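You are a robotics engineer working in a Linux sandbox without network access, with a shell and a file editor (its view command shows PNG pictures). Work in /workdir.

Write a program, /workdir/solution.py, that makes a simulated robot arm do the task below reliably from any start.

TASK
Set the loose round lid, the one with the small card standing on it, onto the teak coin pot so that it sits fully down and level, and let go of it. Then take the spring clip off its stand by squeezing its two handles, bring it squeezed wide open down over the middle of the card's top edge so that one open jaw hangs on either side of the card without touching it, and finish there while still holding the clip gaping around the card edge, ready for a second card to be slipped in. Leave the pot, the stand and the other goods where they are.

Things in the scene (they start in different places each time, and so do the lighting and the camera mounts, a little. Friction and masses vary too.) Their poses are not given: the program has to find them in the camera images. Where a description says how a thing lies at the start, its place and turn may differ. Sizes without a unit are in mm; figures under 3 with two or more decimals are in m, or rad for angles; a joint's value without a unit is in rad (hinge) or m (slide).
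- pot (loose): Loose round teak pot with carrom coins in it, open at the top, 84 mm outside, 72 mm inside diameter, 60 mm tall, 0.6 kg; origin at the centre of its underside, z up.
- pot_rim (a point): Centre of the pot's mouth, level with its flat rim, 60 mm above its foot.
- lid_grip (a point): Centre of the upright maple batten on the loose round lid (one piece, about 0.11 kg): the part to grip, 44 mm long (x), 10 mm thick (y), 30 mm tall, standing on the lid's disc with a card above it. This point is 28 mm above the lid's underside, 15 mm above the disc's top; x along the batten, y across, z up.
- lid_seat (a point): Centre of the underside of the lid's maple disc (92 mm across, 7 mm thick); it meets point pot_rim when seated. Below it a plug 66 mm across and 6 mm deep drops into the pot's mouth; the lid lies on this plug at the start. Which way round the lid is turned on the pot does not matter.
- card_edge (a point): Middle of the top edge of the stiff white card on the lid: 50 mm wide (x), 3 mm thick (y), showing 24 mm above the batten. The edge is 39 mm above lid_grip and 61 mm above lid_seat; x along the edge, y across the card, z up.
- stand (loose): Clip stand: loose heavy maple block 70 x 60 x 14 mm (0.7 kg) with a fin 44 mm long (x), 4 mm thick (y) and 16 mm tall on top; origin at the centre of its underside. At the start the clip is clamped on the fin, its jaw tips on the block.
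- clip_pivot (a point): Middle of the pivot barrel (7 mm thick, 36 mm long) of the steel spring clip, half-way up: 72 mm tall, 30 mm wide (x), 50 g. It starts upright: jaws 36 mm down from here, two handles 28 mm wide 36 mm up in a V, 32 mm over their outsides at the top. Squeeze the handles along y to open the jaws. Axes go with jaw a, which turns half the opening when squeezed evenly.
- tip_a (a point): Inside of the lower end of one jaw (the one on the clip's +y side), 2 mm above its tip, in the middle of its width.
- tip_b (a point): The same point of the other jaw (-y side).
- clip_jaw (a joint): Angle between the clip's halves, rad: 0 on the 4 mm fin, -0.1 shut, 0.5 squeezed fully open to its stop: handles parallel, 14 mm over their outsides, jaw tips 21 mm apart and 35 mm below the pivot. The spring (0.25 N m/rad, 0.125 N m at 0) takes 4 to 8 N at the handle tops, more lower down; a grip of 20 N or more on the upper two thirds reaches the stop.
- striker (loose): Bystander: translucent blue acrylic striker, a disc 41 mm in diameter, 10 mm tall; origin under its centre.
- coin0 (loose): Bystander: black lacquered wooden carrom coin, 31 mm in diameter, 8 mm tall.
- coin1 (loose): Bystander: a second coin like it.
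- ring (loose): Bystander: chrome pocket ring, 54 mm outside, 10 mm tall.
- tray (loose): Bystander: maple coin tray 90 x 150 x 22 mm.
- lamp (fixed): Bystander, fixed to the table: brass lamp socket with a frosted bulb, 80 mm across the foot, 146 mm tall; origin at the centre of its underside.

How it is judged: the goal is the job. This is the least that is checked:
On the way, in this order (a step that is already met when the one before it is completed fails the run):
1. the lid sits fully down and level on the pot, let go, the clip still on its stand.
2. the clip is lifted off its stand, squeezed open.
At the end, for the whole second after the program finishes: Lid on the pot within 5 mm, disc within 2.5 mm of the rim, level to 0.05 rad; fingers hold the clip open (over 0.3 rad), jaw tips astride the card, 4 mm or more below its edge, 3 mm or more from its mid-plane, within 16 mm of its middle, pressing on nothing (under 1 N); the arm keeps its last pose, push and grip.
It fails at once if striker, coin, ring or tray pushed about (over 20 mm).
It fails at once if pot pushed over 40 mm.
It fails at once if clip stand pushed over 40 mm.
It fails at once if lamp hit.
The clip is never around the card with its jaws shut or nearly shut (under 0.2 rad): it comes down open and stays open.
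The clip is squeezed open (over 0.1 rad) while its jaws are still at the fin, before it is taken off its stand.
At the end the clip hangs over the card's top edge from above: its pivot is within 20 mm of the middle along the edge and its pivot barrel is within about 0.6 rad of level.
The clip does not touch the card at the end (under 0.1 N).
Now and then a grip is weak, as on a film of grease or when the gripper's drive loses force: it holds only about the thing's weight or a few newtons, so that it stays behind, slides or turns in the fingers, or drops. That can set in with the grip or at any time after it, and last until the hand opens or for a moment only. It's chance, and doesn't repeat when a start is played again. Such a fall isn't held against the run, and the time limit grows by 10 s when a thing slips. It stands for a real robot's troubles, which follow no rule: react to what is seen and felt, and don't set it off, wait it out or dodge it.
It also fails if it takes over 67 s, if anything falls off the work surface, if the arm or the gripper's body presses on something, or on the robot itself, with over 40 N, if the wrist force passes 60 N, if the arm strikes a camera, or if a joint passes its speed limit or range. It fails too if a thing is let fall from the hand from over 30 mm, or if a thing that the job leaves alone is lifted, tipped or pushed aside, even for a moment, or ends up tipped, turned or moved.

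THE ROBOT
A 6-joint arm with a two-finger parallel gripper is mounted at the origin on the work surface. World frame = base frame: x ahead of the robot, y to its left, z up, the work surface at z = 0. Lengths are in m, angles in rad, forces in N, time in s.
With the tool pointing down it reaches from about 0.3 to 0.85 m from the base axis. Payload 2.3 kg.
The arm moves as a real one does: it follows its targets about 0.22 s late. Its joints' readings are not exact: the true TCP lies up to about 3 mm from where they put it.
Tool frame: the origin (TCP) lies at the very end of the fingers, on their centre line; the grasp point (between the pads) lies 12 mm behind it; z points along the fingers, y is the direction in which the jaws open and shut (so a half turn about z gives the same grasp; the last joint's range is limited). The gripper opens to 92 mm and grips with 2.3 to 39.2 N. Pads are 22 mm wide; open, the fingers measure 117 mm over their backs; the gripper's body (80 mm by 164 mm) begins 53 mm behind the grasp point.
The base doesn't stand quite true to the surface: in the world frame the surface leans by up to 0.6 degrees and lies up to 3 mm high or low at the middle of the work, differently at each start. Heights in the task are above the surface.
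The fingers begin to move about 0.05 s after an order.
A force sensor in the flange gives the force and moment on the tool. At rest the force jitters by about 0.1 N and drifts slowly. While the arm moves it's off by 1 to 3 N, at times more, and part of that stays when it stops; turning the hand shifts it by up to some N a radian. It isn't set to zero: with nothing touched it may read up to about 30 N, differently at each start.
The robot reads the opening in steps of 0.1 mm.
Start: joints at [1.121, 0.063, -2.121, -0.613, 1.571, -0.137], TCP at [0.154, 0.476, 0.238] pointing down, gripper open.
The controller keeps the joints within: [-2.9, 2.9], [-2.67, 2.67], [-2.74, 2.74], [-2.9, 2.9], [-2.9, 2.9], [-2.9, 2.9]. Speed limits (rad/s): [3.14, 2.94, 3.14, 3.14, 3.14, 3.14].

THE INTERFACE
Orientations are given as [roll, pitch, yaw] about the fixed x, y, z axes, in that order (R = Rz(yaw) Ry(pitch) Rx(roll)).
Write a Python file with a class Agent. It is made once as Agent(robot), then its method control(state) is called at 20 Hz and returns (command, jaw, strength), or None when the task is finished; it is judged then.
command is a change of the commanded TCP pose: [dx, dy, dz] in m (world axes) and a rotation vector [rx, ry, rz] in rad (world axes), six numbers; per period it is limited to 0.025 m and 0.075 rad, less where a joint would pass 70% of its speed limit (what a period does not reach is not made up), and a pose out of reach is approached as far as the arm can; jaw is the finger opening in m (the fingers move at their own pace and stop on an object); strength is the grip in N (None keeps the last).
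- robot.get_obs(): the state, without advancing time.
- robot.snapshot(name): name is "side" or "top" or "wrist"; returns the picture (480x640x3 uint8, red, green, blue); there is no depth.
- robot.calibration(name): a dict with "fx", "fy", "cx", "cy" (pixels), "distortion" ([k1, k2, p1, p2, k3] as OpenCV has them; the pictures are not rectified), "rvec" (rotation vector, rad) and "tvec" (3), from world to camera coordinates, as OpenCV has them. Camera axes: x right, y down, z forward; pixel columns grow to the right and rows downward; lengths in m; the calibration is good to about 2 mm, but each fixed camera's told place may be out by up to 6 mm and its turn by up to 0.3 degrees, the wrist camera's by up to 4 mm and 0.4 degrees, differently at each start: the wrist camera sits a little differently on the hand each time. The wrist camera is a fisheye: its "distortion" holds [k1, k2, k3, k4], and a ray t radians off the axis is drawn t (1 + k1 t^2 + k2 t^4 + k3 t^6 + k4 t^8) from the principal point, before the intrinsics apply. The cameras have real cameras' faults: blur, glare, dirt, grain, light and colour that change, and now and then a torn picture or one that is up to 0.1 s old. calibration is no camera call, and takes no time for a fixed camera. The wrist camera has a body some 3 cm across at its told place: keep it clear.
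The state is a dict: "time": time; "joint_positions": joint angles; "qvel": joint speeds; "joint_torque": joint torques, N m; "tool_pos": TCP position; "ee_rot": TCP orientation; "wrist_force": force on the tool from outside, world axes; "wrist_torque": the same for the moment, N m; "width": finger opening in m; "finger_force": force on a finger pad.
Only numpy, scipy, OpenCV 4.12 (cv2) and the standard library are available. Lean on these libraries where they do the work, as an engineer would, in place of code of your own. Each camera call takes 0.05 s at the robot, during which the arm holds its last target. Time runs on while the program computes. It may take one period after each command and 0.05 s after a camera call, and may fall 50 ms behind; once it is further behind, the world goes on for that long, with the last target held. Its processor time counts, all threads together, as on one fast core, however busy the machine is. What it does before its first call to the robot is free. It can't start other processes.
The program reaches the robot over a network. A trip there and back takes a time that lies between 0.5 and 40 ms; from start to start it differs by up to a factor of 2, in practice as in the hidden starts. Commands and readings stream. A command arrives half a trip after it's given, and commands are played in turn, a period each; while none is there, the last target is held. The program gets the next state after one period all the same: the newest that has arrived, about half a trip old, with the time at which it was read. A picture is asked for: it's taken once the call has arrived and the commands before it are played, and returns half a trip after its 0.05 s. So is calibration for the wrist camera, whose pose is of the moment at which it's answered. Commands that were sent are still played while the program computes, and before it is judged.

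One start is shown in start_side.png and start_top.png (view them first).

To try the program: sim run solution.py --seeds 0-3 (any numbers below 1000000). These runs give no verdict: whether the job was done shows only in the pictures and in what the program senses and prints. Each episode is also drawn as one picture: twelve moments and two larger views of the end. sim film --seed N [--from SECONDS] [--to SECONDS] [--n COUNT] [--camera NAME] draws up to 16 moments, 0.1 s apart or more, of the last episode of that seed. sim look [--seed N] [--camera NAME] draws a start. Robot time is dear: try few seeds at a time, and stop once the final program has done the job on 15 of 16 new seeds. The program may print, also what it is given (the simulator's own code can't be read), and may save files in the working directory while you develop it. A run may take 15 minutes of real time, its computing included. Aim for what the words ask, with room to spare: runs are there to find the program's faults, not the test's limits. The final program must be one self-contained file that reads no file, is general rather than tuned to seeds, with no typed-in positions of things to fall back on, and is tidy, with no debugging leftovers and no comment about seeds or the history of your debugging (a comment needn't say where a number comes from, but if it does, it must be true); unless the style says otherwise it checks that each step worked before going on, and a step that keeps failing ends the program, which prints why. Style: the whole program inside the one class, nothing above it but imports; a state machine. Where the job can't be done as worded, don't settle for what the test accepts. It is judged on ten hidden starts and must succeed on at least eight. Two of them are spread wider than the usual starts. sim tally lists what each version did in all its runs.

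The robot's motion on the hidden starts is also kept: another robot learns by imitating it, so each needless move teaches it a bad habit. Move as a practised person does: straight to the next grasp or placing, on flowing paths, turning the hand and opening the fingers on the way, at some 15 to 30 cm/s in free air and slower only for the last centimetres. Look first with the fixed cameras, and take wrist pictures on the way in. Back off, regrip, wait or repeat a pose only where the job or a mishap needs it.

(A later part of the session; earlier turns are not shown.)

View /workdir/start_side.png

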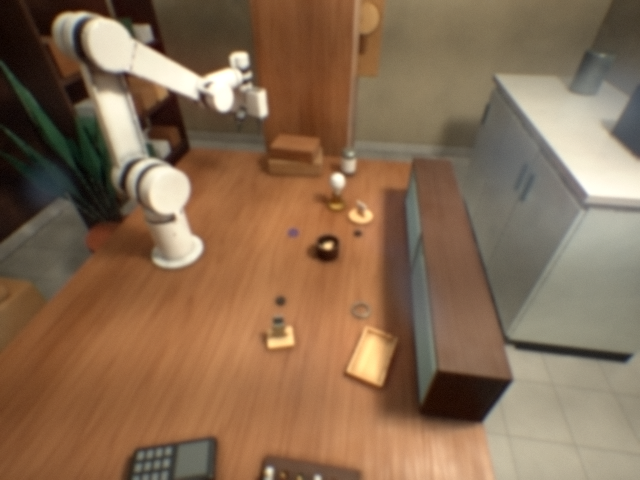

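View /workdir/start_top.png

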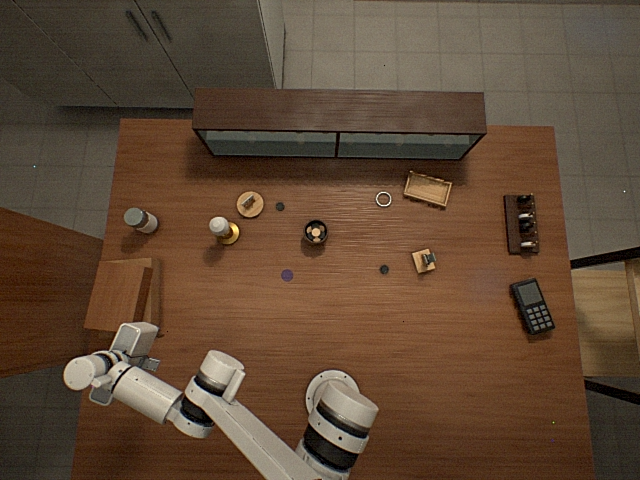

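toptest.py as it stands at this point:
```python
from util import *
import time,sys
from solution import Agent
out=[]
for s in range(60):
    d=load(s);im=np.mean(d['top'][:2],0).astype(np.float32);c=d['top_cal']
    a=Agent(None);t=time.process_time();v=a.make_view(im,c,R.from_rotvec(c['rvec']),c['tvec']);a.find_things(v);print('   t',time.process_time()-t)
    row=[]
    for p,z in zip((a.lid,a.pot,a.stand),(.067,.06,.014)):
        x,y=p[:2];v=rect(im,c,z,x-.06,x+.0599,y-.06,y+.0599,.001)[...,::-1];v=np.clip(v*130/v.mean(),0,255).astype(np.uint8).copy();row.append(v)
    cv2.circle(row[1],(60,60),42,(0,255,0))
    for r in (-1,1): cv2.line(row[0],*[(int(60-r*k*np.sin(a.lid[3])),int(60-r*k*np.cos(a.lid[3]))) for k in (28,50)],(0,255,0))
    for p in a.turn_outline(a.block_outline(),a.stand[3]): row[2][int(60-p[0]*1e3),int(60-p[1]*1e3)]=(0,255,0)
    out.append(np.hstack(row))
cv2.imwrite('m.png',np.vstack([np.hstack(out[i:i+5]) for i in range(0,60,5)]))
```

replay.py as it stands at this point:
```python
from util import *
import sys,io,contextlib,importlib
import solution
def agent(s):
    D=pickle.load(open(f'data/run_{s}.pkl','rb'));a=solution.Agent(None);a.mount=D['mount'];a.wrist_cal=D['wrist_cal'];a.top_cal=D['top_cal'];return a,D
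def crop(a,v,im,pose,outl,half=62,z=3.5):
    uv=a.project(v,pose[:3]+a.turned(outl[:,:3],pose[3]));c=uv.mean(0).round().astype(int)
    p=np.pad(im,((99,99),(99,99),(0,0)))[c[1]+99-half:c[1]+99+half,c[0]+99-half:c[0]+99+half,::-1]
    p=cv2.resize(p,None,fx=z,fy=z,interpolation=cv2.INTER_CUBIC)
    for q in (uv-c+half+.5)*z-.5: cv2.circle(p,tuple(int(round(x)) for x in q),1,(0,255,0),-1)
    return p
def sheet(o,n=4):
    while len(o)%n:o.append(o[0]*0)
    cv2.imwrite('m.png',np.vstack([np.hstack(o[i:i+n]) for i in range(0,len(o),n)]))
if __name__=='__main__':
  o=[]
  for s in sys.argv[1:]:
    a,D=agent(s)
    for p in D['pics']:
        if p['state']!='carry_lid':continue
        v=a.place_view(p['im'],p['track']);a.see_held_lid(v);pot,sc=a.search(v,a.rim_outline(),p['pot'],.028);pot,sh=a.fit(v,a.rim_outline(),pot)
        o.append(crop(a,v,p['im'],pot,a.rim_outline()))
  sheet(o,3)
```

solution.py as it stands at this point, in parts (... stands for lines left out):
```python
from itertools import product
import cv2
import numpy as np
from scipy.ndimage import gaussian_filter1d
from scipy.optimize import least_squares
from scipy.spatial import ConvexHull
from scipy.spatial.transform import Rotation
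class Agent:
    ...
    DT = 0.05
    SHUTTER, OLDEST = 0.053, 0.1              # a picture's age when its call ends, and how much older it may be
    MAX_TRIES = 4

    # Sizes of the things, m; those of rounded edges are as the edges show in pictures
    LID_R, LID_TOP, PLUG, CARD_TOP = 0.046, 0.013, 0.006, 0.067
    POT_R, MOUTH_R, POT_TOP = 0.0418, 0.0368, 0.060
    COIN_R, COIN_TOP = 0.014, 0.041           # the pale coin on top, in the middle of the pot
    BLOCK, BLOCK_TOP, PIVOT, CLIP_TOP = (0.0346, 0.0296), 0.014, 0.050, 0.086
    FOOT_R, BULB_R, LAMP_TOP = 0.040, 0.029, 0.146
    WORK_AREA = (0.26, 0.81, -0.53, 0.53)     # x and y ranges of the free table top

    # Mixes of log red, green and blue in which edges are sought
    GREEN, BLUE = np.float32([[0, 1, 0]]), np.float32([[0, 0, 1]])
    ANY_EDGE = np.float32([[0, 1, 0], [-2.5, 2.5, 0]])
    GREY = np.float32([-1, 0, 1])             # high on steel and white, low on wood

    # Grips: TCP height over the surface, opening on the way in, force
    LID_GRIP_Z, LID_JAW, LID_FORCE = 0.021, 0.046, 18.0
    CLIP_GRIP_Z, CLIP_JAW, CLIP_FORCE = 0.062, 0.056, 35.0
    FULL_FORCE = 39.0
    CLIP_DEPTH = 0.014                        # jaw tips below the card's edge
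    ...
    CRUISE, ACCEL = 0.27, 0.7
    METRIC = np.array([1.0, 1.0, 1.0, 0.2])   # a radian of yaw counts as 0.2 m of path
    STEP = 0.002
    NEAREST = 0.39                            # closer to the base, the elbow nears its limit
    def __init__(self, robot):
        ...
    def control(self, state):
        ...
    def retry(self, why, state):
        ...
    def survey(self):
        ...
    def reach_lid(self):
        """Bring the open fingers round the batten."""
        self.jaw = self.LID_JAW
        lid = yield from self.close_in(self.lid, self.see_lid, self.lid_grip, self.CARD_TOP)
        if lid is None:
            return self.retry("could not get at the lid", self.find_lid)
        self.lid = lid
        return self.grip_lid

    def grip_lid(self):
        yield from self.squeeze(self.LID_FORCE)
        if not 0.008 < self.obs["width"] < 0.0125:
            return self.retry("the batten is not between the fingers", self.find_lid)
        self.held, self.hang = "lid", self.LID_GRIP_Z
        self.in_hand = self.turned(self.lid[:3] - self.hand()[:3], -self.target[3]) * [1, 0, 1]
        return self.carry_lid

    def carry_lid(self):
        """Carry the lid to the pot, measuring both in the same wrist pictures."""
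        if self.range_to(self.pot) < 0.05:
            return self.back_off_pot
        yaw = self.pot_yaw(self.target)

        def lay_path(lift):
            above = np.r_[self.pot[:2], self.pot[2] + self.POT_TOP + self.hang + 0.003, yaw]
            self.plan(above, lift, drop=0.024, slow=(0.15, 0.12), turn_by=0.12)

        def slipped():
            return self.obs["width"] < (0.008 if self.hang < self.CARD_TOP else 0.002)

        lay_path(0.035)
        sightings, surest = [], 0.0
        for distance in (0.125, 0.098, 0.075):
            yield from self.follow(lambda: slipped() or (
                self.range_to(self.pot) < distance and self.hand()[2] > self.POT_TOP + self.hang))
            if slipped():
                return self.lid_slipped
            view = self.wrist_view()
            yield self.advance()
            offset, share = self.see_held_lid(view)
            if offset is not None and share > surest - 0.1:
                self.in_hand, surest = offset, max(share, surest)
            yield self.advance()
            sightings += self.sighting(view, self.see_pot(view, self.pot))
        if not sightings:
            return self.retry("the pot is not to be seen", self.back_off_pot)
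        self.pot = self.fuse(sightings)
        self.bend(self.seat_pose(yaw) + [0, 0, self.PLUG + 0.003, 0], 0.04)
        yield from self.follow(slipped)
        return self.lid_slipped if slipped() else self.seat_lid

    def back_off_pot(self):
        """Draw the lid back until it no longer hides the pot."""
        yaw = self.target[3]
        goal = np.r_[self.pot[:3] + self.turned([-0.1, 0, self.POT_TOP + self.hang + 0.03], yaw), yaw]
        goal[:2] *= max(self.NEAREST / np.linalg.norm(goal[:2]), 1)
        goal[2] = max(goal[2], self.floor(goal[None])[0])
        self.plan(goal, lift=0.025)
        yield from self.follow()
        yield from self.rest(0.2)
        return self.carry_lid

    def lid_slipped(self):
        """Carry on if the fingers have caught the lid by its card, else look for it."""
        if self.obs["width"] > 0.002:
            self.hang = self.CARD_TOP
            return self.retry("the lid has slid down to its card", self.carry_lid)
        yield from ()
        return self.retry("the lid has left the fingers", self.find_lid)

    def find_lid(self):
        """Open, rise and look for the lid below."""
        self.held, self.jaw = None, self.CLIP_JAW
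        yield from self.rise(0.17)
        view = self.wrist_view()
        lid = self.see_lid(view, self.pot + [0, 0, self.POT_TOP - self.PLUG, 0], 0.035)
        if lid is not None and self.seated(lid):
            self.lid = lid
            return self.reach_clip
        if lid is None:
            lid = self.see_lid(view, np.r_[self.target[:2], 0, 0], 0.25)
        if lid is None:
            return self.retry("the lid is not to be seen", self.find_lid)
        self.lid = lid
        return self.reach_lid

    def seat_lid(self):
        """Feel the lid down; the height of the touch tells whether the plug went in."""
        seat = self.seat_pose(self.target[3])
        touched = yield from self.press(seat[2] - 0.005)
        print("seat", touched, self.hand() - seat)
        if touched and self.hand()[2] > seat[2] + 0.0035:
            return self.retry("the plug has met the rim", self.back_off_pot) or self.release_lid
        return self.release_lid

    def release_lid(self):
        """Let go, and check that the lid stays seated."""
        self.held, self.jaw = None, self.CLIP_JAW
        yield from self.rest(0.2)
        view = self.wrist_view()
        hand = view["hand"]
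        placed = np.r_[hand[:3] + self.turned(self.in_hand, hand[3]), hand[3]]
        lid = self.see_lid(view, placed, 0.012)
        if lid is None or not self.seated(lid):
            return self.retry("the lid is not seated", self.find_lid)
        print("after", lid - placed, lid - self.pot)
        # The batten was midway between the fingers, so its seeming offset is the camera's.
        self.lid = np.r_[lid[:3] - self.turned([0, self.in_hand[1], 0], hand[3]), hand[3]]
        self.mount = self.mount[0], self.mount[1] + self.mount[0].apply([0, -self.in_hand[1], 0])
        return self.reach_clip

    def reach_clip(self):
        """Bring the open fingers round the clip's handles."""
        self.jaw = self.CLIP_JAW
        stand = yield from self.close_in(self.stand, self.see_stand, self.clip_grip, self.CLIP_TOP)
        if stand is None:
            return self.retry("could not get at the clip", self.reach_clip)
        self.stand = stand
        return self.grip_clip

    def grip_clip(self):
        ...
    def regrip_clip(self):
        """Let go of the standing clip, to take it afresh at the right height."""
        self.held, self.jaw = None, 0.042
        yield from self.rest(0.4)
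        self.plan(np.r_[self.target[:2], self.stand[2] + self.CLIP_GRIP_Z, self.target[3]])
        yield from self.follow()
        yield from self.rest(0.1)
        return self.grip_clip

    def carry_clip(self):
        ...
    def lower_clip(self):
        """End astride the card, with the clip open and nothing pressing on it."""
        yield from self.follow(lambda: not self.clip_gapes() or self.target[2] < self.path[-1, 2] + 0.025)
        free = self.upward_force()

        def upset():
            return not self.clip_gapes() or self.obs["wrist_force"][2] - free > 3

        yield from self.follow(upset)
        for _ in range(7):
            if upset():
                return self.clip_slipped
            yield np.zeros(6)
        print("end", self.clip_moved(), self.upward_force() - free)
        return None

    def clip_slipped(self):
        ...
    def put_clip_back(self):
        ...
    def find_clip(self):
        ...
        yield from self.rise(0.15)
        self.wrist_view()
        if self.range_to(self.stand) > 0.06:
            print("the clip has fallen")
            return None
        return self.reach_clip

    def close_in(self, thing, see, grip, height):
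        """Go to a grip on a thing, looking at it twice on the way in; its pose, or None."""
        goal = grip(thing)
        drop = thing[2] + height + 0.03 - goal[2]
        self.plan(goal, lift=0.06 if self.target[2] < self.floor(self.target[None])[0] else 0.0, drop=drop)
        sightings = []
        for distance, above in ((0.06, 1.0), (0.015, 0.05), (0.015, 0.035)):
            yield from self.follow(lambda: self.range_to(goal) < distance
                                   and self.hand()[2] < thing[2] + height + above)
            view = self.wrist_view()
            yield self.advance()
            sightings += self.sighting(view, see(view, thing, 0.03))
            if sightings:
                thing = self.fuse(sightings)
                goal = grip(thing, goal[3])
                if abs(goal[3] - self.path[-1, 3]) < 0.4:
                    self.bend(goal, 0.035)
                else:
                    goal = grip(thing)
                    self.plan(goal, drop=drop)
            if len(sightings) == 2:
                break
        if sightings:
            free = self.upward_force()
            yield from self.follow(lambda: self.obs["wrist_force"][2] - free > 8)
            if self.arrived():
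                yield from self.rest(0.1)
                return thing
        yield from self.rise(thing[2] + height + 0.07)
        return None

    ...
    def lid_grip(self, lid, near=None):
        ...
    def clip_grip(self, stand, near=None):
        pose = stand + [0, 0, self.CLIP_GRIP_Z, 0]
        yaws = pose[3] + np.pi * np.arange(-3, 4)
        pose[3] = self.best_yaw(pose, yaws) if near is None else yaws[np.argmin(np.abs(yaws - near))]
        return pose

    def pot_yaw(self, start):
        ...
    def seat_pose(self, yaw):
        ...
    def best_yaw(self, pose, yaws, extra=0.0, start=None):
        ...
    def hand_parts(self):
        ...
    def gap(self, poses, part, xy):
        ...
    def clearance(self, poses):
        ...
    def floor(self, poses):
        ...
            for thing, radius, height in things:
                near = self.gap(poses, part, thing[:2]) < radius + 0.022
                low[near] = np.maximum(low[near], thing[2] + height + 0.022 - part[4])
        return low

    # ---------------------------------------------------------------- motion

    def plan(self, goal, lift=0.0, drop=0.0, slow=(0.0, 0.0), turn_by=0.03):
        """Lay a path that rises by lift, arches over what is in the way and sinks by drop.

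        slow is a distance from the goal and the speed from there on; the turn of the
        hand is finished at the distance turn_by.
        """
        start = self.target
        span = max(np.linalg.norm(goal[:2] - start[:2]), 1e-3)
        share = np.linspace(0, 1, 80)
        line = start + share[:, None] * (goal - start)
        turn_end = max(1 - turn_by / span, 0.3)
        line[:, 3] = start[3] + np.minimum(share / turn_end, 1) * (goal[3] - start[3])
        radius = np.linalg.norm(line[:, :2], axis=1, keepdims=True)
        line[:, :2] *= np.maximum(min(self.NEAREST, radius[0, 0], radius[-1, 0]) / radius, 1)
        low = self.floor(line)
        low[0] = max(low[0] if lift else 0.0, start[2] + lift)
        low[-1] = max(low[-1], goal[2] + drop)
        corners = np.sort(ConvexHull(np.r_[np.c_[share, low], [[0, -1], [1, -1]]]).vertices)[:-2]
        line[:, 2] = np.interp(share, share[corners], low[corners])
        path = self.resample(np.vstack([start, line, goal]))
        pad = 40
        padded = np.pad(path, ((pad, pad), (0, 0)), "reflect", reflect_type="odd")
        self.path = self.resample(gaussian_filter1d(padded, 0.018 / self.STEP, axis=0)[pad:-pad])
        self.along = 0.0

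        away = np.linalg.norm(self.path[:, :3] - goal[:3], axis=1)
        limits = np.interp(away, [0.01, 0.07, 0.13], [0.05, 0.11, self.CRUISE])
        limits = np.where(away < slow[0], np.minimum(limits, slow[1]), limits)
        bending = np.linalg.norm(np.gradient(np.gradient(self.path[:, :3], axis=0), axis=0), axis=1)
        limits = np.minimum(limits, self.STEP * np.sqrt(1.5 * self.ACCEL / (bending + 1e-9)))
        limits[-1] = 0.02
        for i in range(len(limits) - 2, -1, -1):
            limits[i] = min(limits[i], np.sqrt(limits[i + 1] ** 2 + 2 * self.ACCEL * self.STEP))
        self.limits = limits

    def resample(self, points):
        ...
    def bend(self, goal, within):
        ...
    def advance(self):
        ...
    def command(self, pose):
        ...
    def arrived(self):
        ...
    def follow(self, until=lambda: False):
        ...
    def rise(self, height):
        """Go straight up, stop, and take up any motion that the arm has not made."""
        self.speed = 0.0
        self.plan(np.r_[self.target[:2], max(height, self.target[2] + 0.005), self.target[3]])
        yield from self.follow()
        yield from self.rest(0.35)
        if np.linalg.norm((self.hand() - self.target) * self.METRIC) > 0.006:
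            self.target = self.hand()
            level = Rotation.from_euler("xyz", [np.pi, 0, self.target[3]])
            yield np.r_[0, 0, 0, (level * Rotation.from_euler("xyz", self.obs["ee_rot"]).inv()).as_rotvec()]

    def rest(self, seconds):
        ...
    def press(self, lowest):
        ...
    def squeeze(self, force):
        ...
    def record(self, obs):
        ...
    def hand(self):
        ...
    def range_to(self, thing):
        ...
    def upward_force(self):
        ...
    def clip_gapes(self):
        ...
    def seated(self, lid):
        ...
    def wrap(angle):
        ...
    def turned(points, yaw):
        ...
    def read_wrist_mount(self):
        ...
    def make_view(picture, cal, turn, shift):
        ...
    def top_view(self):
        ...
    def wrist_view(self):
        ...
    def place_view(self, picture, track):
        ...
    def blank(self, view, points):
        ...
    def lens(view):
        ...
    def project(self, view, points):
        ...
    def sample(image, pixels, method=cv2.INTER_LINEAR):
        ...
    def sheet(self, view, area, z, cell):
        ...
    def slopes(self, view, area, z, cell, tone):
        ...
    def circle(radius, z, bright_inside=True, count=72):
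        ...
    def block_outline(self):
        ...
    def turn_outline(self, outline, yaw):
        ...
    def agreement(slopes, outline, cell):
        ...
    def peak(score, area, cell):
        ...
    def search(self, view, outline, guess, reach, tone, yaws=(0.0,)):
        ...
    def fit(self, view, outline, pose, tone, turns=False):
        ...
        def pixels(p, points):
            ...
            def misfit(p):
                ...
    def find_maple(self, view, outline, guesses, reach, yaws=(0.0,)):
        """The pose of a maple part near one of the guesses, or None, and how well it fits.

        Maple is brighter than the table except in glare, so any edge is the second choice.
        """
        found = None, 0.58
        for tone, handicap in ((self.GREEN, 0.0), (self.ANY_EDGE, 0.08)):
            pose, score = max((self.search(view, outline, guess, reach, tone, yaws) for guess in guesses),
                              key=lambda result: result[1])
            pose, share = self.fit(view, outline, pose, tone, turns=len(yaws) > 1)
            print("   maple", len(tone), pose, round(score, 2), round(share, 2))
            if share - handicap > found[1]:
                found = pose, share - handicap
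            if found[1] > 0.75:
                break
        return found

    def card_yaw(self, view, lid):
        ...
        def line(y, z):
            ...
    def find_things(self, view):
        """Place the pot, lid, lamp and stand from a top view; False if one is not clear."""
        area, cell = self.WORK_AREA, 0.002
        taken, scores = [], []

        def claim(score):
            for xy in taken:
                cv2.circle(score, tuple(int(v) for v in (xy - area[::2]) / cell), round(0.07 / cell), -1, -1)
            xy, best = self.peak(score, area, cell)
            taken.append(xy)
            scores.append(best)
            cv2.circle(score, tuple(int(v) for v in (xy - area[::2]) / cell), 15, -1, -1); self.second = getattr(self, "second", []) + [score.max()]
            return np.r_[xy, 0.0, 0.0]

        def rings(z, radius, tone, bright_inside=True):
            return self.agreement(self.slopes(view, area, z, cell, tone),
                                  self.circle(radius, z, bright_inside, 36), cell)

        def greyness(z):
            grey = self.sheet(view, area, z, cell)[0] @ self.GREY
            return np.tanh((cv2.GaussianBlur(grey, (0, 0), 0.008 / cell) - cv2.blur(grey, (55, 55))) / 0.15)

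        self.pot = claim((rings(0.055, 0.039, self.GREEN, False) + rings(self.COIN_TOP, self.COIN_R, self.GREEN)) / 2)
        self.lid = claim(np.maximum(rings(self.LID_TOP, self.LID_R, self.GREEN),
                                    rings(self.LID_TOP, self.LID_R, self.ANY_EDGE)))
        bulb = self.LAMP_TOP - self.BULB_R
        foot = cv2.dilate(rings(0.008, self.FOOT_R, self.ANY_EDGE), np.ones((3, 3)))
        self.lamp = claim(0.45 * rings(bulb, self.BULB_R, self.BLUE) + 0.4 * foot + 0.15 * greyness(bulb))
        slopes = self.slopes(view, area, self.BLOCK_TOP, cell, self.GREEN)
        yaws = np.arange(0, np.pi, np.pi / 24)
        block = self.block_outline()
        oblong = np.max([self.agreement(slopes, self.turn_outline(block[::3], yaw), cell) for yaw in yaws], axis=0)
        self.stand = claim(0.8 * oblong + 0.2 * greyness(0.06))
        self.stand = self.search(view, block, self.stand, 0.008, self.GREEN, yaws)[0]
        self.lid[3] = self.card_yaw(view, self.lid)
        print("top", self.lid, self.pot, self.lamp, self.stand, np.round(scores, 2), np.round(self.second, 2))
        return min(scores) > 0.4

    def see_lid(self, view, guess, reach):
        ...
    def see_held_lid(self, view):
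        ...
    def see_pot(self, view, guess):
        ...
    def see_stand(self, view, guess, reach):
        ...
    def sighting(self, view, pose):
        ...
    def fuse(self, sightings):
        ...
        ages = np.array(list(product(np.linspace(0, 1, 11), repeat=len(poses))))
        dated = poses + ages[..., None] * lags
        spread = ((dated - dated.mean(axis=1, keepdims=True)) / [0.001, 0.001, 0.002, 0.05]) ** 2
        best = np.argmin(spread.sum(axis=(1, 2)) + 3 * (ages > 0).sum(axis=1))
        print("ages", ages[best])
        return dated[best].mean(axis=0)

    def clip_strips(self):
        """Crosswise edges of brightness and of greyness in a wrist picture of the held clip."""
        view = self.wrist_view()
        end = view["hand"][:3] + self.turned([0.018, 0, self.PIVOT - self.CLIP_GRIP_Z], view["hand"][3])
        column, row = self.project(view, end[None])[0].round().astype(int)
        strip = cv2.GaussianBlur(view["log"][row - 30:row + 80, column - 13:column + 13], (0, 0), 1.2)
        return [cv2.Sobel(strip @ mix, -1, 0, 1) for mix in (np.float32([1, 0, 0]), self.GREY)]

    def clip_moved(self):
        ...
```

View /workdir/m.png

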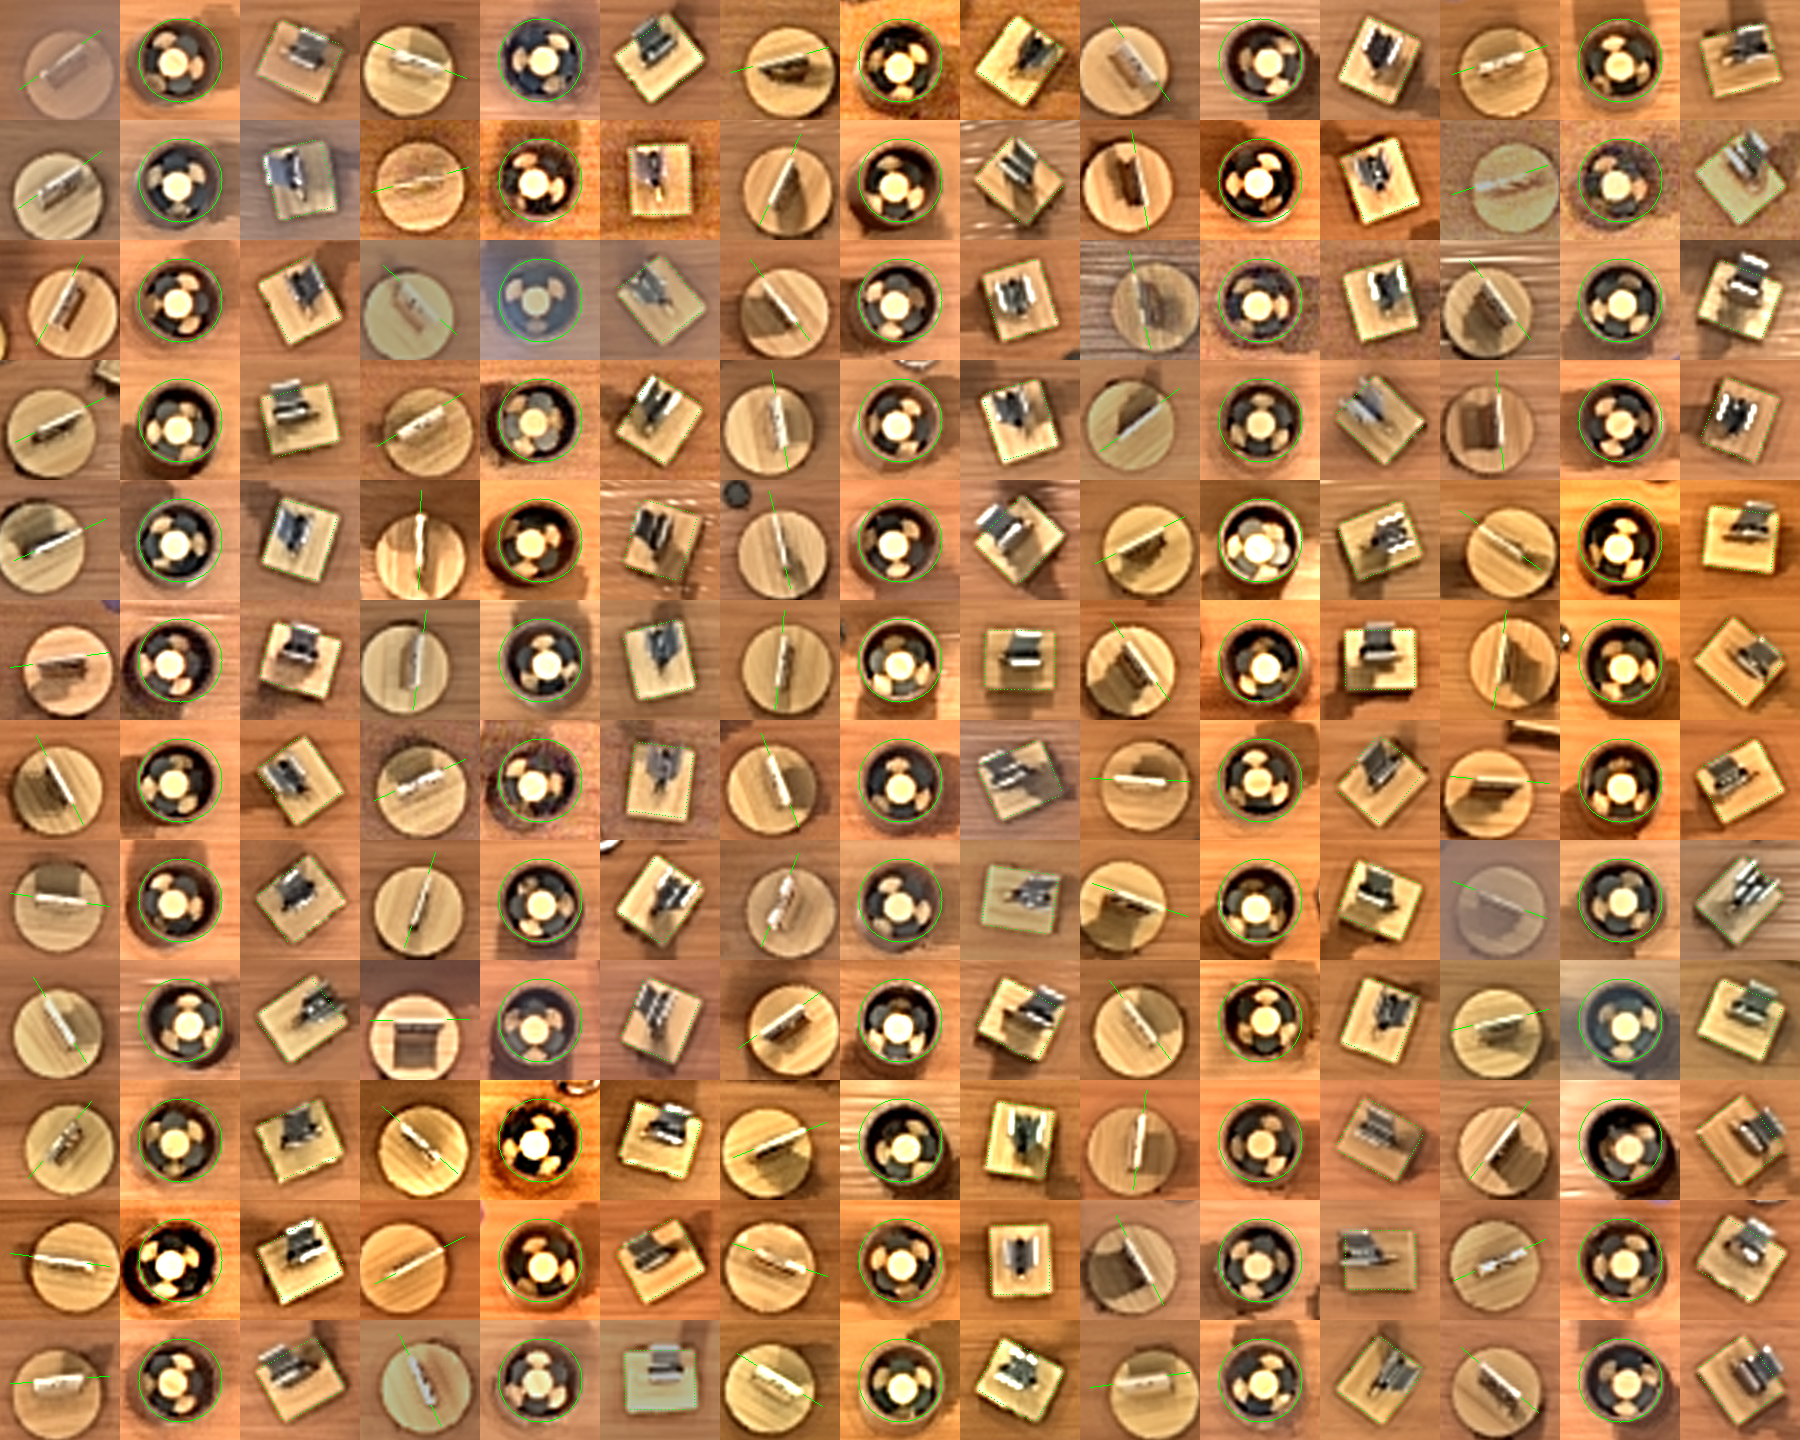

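```bash
cd /workdir; python3 - <<'E'
s=open('solution.py').read()
def rep(a,b):
    global s
    assert s.count(a)==1,(s.count(a),a)
    s=s.replace(a,b)
def between(a,b,new):
    global s
    i=s.index(a);j=s.index(b,i) if b else len(s);s=s[:i]+new+s[j:]
rep("(0.26, 0.81, -0.53, 0.53)","(0.26, 0.81, -0.53, 0.58)")
between("        def greyness(z):","        slopes = self.slopes(view, area, self.BLOCK_TOP",'''        def blob(z, mix, size, contrast):
            image = self.sheet(view, area, z, cell)[0] @ mix
            return np.tanh((cv2.GaussianBlur(image, (0, 0), size / cell) - cv2.blur(image, (65, 65))) / contrast)

        self.lid = claim(np.maximum(rings(self.LID_TOP, self.LID_R, self.GREEN),
                                    0.9 * rings(self.LID_TOP, self.LID_R, self.ANY_EDGE)))
        self.pot = claim(0.35 * rings(0.055, 0.039, self.GREEN, False)
                         + 0.4 * rings(self.COIN_TOP, self.COIN_R, self.GREEN) - 0.25 * blob(0.05, self.RED, 0.022, 0.1))
        bulb = self.LAMP_TOP - self.BULB_R
        foot = cv2.dilate(rings(0.008, self.FOOT_R, self.ANY_EDGE), np.ones((3, 3)))
        self.lamp = claim(0.45 * rings(bulb, self.BULB_R, self.BLUE) + 0.3 * foot
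                          + 0.25 * blob(bulb, self.BLUE[0], 0.012, 0.3))
''')
rep("0.2 * greyness(0.06)","0.2 * blob(0.06, self.GREY, 0.008, 0.15)")
rep("Place the pot, lid, lamp","Place the lid, pot, lamp")
rep("    GREY = np.float32([-1, 0, 1])             # high on steel and white, low on wood","    RED, GREY = np.float32([1, 0, 0]), np.float32([-1, 0, 1])")
rep("(np.float32([1, 0, 0]), self.GREY)","(self.RED, self.GREY)")
rep("found = None, 0.58","found = None, 0.5")
rep('''        self.lid = lid
        return self.grip_lid
''','''        for thing in (self.pot, self.stand):  # the top camera is out by much the same for all
            thing[:2] += lid[:2] - self.lid[:2]
        self.lid = lid
        return self.grip_lid
''')
rep('''                thing = self.fuse(sightings)
                goal''','''                thing, before = self.fuse(sightings), thing
                self.lamp[:2] += thing[:2] - before[:2]
                goal''')
between("    def carry_lid(","    def back_off_pot",'''    def carry_lid(self):
        """Carry the lid to the pot, measuring both in the same wrist pictures."""
        if self.range_to(self.pot) < 0.05:
            return self.back_off_pot
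        yaw = self.pot_yaw(self.target)
        hover = [0, 0, self.PLUG + 0.003, 0]

        def slipped():
            return self.obs["width"] < (0.008 if self.hang < self.CARD_TOP else 0.002)

        def in_sight(distance):
            hand = self.hand()
            return self.range_to(self.pot) < distance and hand[2] > self.POT_TOP + self.hang and abs(hand[3] - yaw) < 0.4

        self.plan(self.seat_pose(yaw) + hover, lift=0.035, drop=0.024, slow=0.15, turn_by=0.12)
        sightings, surest = [], 0.0
        for distance in (0.125, 0.098, 0.075):
            yield from self.follow(lambda: slipped() or in_sight(distance))
            if slipped():
                return self.lid_slipped
            view = self.wrist_view()
            yield self.advance()
            offset, share = self.see_held_lid(view)
            if offset is not None and share > surest - 0.1:
                self.in_hand, surest = offset, max(share, surest)
            yield self.advance()
            sightings += self.sighting(view, self.see_pot(view, self.pot))
            if sightings:
                self.pot = self.fuse(sightings)
            self.bend(self.seat_pose(yaw) + hover, 0.045)
        if not sightings:
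            return self.retry("the pot is not to be seen", self.back_off_pot)

        # The batten is midway between the fingers, so its seeming sideways offset is the camera's.
        error = self.in_hand * [0, 1, 0]
        self.mount = self.mount[0], self.mount[1] - self.mount[0].apply(error)
        self.pot[:3] -= self.turned(error, yaw)
        self.in_hand = self.in_hand - error
        yield from self.follow(slipped)
        return self.lid_slipped if slipped() else self.seat_lid

''')
between("    def lid_slipped(","    def reach_clip",'''    def lid_slipped(self):
        """Carry on if the fingers have caught the lid by its card, else look for it."""
        yield from self.rise(self.target[2] + 0.01)
        if self.obs["width"] < 0.002:
            return self.retry("the lid has left the fingers", self.find_lid)
        self.hang = self.CARD_TOP
        self.in_hand[2] = -self.hang
        return self.retry("the lid has slid down to its card", self.carry_lid)

    def find_lid(self):
        """Open, rise and look for the lid: on the pot, below the hand, or back where it lay."""
        self.held, self.jaw = None, self.CLIP_JAW
        yield from self.rise(0.19)
        view = self.wrist_view()
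        lid = self.see_lid(view, self.pot + [0, 0, self.POT_TOP - self.PLUG, 0], 0.035)
        if lid is not None and self.seated(lid):
            self.lid = lid
            return self.reach_clip
        if lid is None:
            lid = self.see_lid(view, np.r_[self.target[:2], self.pot[2], self.target[3]], 0.25)
        if lid is not None:
            self.lid = lid
            return self.reach_lid
        self.plan(np.r_[(self.target[:2] + self.lid[:2]) / 2, self.target[2:]])
        yield from self.follow()
        return self.retry("the lid is not to be seen", self.find_lid)

    def seat_lid(self):
        """Feel the lid down; the height of the touch tells whether the plug went in."""
        seat = self.seat_pose(self.target[3])
        touched = yield from self.press(seat[2] - 0.005)
        print("seat", touched, self.hand() - seat)
        if touched and self.hand()[2] > seat[2] + 0.0035:
            return self.retry("the plug has met the rim", self.back_off_pot)
        return self.release_lid

    def release_lid(self):
        """Let go, and check that the lid stays seated."""
        self.held, self.jaw = None, self.CLIP_JAW
        yield from self.rest(0.2)
        hand = self.hand()
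        self.lid = np.r_[hand[:3] + self.turned(self.in_hand, hand[3]), hand[3]]
        for _ in range(2):
            lid = self.see_lid(self.wrist_view(), self.lid, 0.012)
            if lid is not None and self.seated(lid):
                print("after", lid - self.lid, lid - self.pot)
                self.lid[:3] = lid[:3]
                return self.reach_clip
        return self.retry("the lid is not seated", self.find_lid)

''')
rep('''        pose = stand + [0, 0, self.CLIP_GRIP_Z, 0]
''','''        """The grip on the handles; the small block gives its height poorly, so the pot's counts too."""
        doubt = 0.001 + 0.005 * np.linalg.norm(stand[:2] - self.pot[:2])
        surface = np.average([stand[2], self.pot[2]], weights=[0.003 ** -2, doubt ** -2])
        pose = np.r_[stand[:2], surface + self.CLIP_GRIP_Z, stand[3]]
''')
rep("self.stand[2] + self.CLIP_GRIP_Z, self.target[3]])","self.clip_grip(self.stand)[2], self.target[3]])")
rep('''        print("end", self.clip_moved(), self.upward_force() - free)
        return None''','''        print("end", self.upward_force() - free)
        return self.clip_slipped if self.clip_moved() or upset() else None''')
between('''        self.wrist_view()
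        if self.range_to(self.stand) > 0.06''',"    def close_in",'''        if self.range_to(self.stand) < 0.08 and self.clip_on_stand(self.wrist_view()):
            return self.reach_clip
        print(f"{self.obs['time']:.1f} s: giving up, the clip has fallen over and cannot be squeezed as it lies")
        return None

''')
rep('''    def clip_strips(''','''    def clip_on_stand(self, view):
        """Whether there is steel where the clip's pivot and handles should be, above the wooden block."""
        def grey(outline):
            points = self.stand[:3] + self.turned(outline[:, :3], self.stand[3])
            return np.median(self.sample(view["log"], self.project(view, points)) @ self.GREY)

        print("grey", grey(self.circle(0.008, 0.06)) - grey(self.circle(0.028, self.BLOCK_TOP)))
        return grey(self.circle(0.008, 0.06)) > grey(self.circle(0.028, self.BLOCK_TOP)) + 0.12

    def clip_strips(''')
rep("def plan(self, goal, lift=0.0, drop=0.0, slow=(0.0, 0.0), turn_by=0.03)","def plan(self, goal, lift=0.0, drop=0.0, slow=0.07, turn_by=0.03)")
rep('''        slow is a distance from the goal and the speed from there on; the turn of the
        hand is finished at the distance turn_by.''','''        The hand goes gently within the distance slow of the goal, and has finished
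        its turn at the distance turn_by.''')
rep('''        limits = np.interp(away, [0.01, 0.07, 0.13], [0.05, 0.11, self.CRUISE])
        limits = np.where(away < slow[0], np.minimum(limits, slow[1]), limits)
''','''        travel = np.linalg.norm(np.gradient(self.path[:, :3], axis=0), axis=1) / self.STEP
        limits = np.interp(away, [0.01, 0.06, slow, slow + 0.05], [0.05, 0.11, 0.12, self.CRUISE])
        limits = np.minimum(limits / np.maximum(travel, 0.1), self.CRUISE)
''')
rep('''        self.plan(np.r_[self.target[:2], max(height, self.target[2] + 0.005), self.target[3]])
''','''        height = max(height, self.target[2] + 0.005, self.floor(self.target[None])[0])
        self.plan(np.r_[self.target[:2], height, self.target[3]])
''')
open('solution.py','w').write(s)
E
OMP_NUM_THREADS=1 OPENCV_FOR_THREADS_NUM=1 python3 toptest.py | grep top > t.txt; python3 - <<'E'
import re,numpy as np
A=np.array([[float(x) for x in re.findall(r'-?\d+\.\d*',l)] for l in open('t.txt')])
m=A[:,16:20]-A[:,20:24];print('min score',A[:,16:20].min(0),'margins',np.sort(m,0)[:4]);print(A[:,8:10].min(0),A[:,8:10].max(0))
from replay import *
rng=np.random.default_rng(0);out=[];G=[]
for s in (1,2,3,4,5,6,7,9,21):
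    a,D=agent(s)
    for p in D['pics']:
        v=a.place_view(p['im'],p['track'])
        if p['state']=='reach_clip':
            a.stand=p['stand'];f=io.StringIO()
            with contextlib.redirect_stdout(f): x=a.see_stand(v,a.stand,.03)
            a.stand=x;a.clip_on_stand(v)
            for k in range(3):
              g=np.r_[v['hand'][:2]+a.turned([.12,.06*(k-1),0],v['hand'][3])[:2],0,0]
              for o,y in ((a.circle(.046,.013),(0,)),(a.block_outline(),(0,.5,1,1.5))):
                out.append([a.fit(v,o,a.search(v,o,g,.03,t,y)[0],t,len(y)>1)[1] for t in (a.GREEN,a.ANY_EDGE)])
out=np.array(out);print(np.sort(out[::2],0)[-6:],np.sort(out[1::2],0)[-6:])
a,D=agent(2);p=D['pics'][9];a.stand=p['stand'];a.clip_on_stand(a.place_view(p['im'],p['track']))
E
```

```text
min score [0.89 0.57 0.6  0.77] margins [[0.23 0.03 0.09 0.1 ]
 [0.24 0.05 0.17 0.1 ]
 [0.24 0.08 0.2  0.11]
 [0.25 0.1  0.21 0.11]]
[0.498 0.266] [0.69  0.494]
grey 0.31939197
grey 0.40697622
grey 0.23258924
grey 0.1555295
grey 0.46336913
grey 0.4588151
grey 0.4362328
grey 0.5063386
grey 0.13475609
grey 0.20367503
grey 0.38372254
grey 0.42902827
grey 0.3880701
grey 0.369205
grey 0.3574388
grey 0.42454743
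[[0.3056 0.4167]
 [0.3194 0.4167]
 [0.3333 0.4306]
 [0.3333 0.4444]
 [0.3611 0.4583]
 [0.3611 0.4722]] [[0.5972 0.6528]
 [0.625  0.6528]
 [0.6667 0.6667]
 [0.6806 0.6667]
 [0.7083 0.6944]
 [0.7083 0.75  ]]
grey -0.061254025
```

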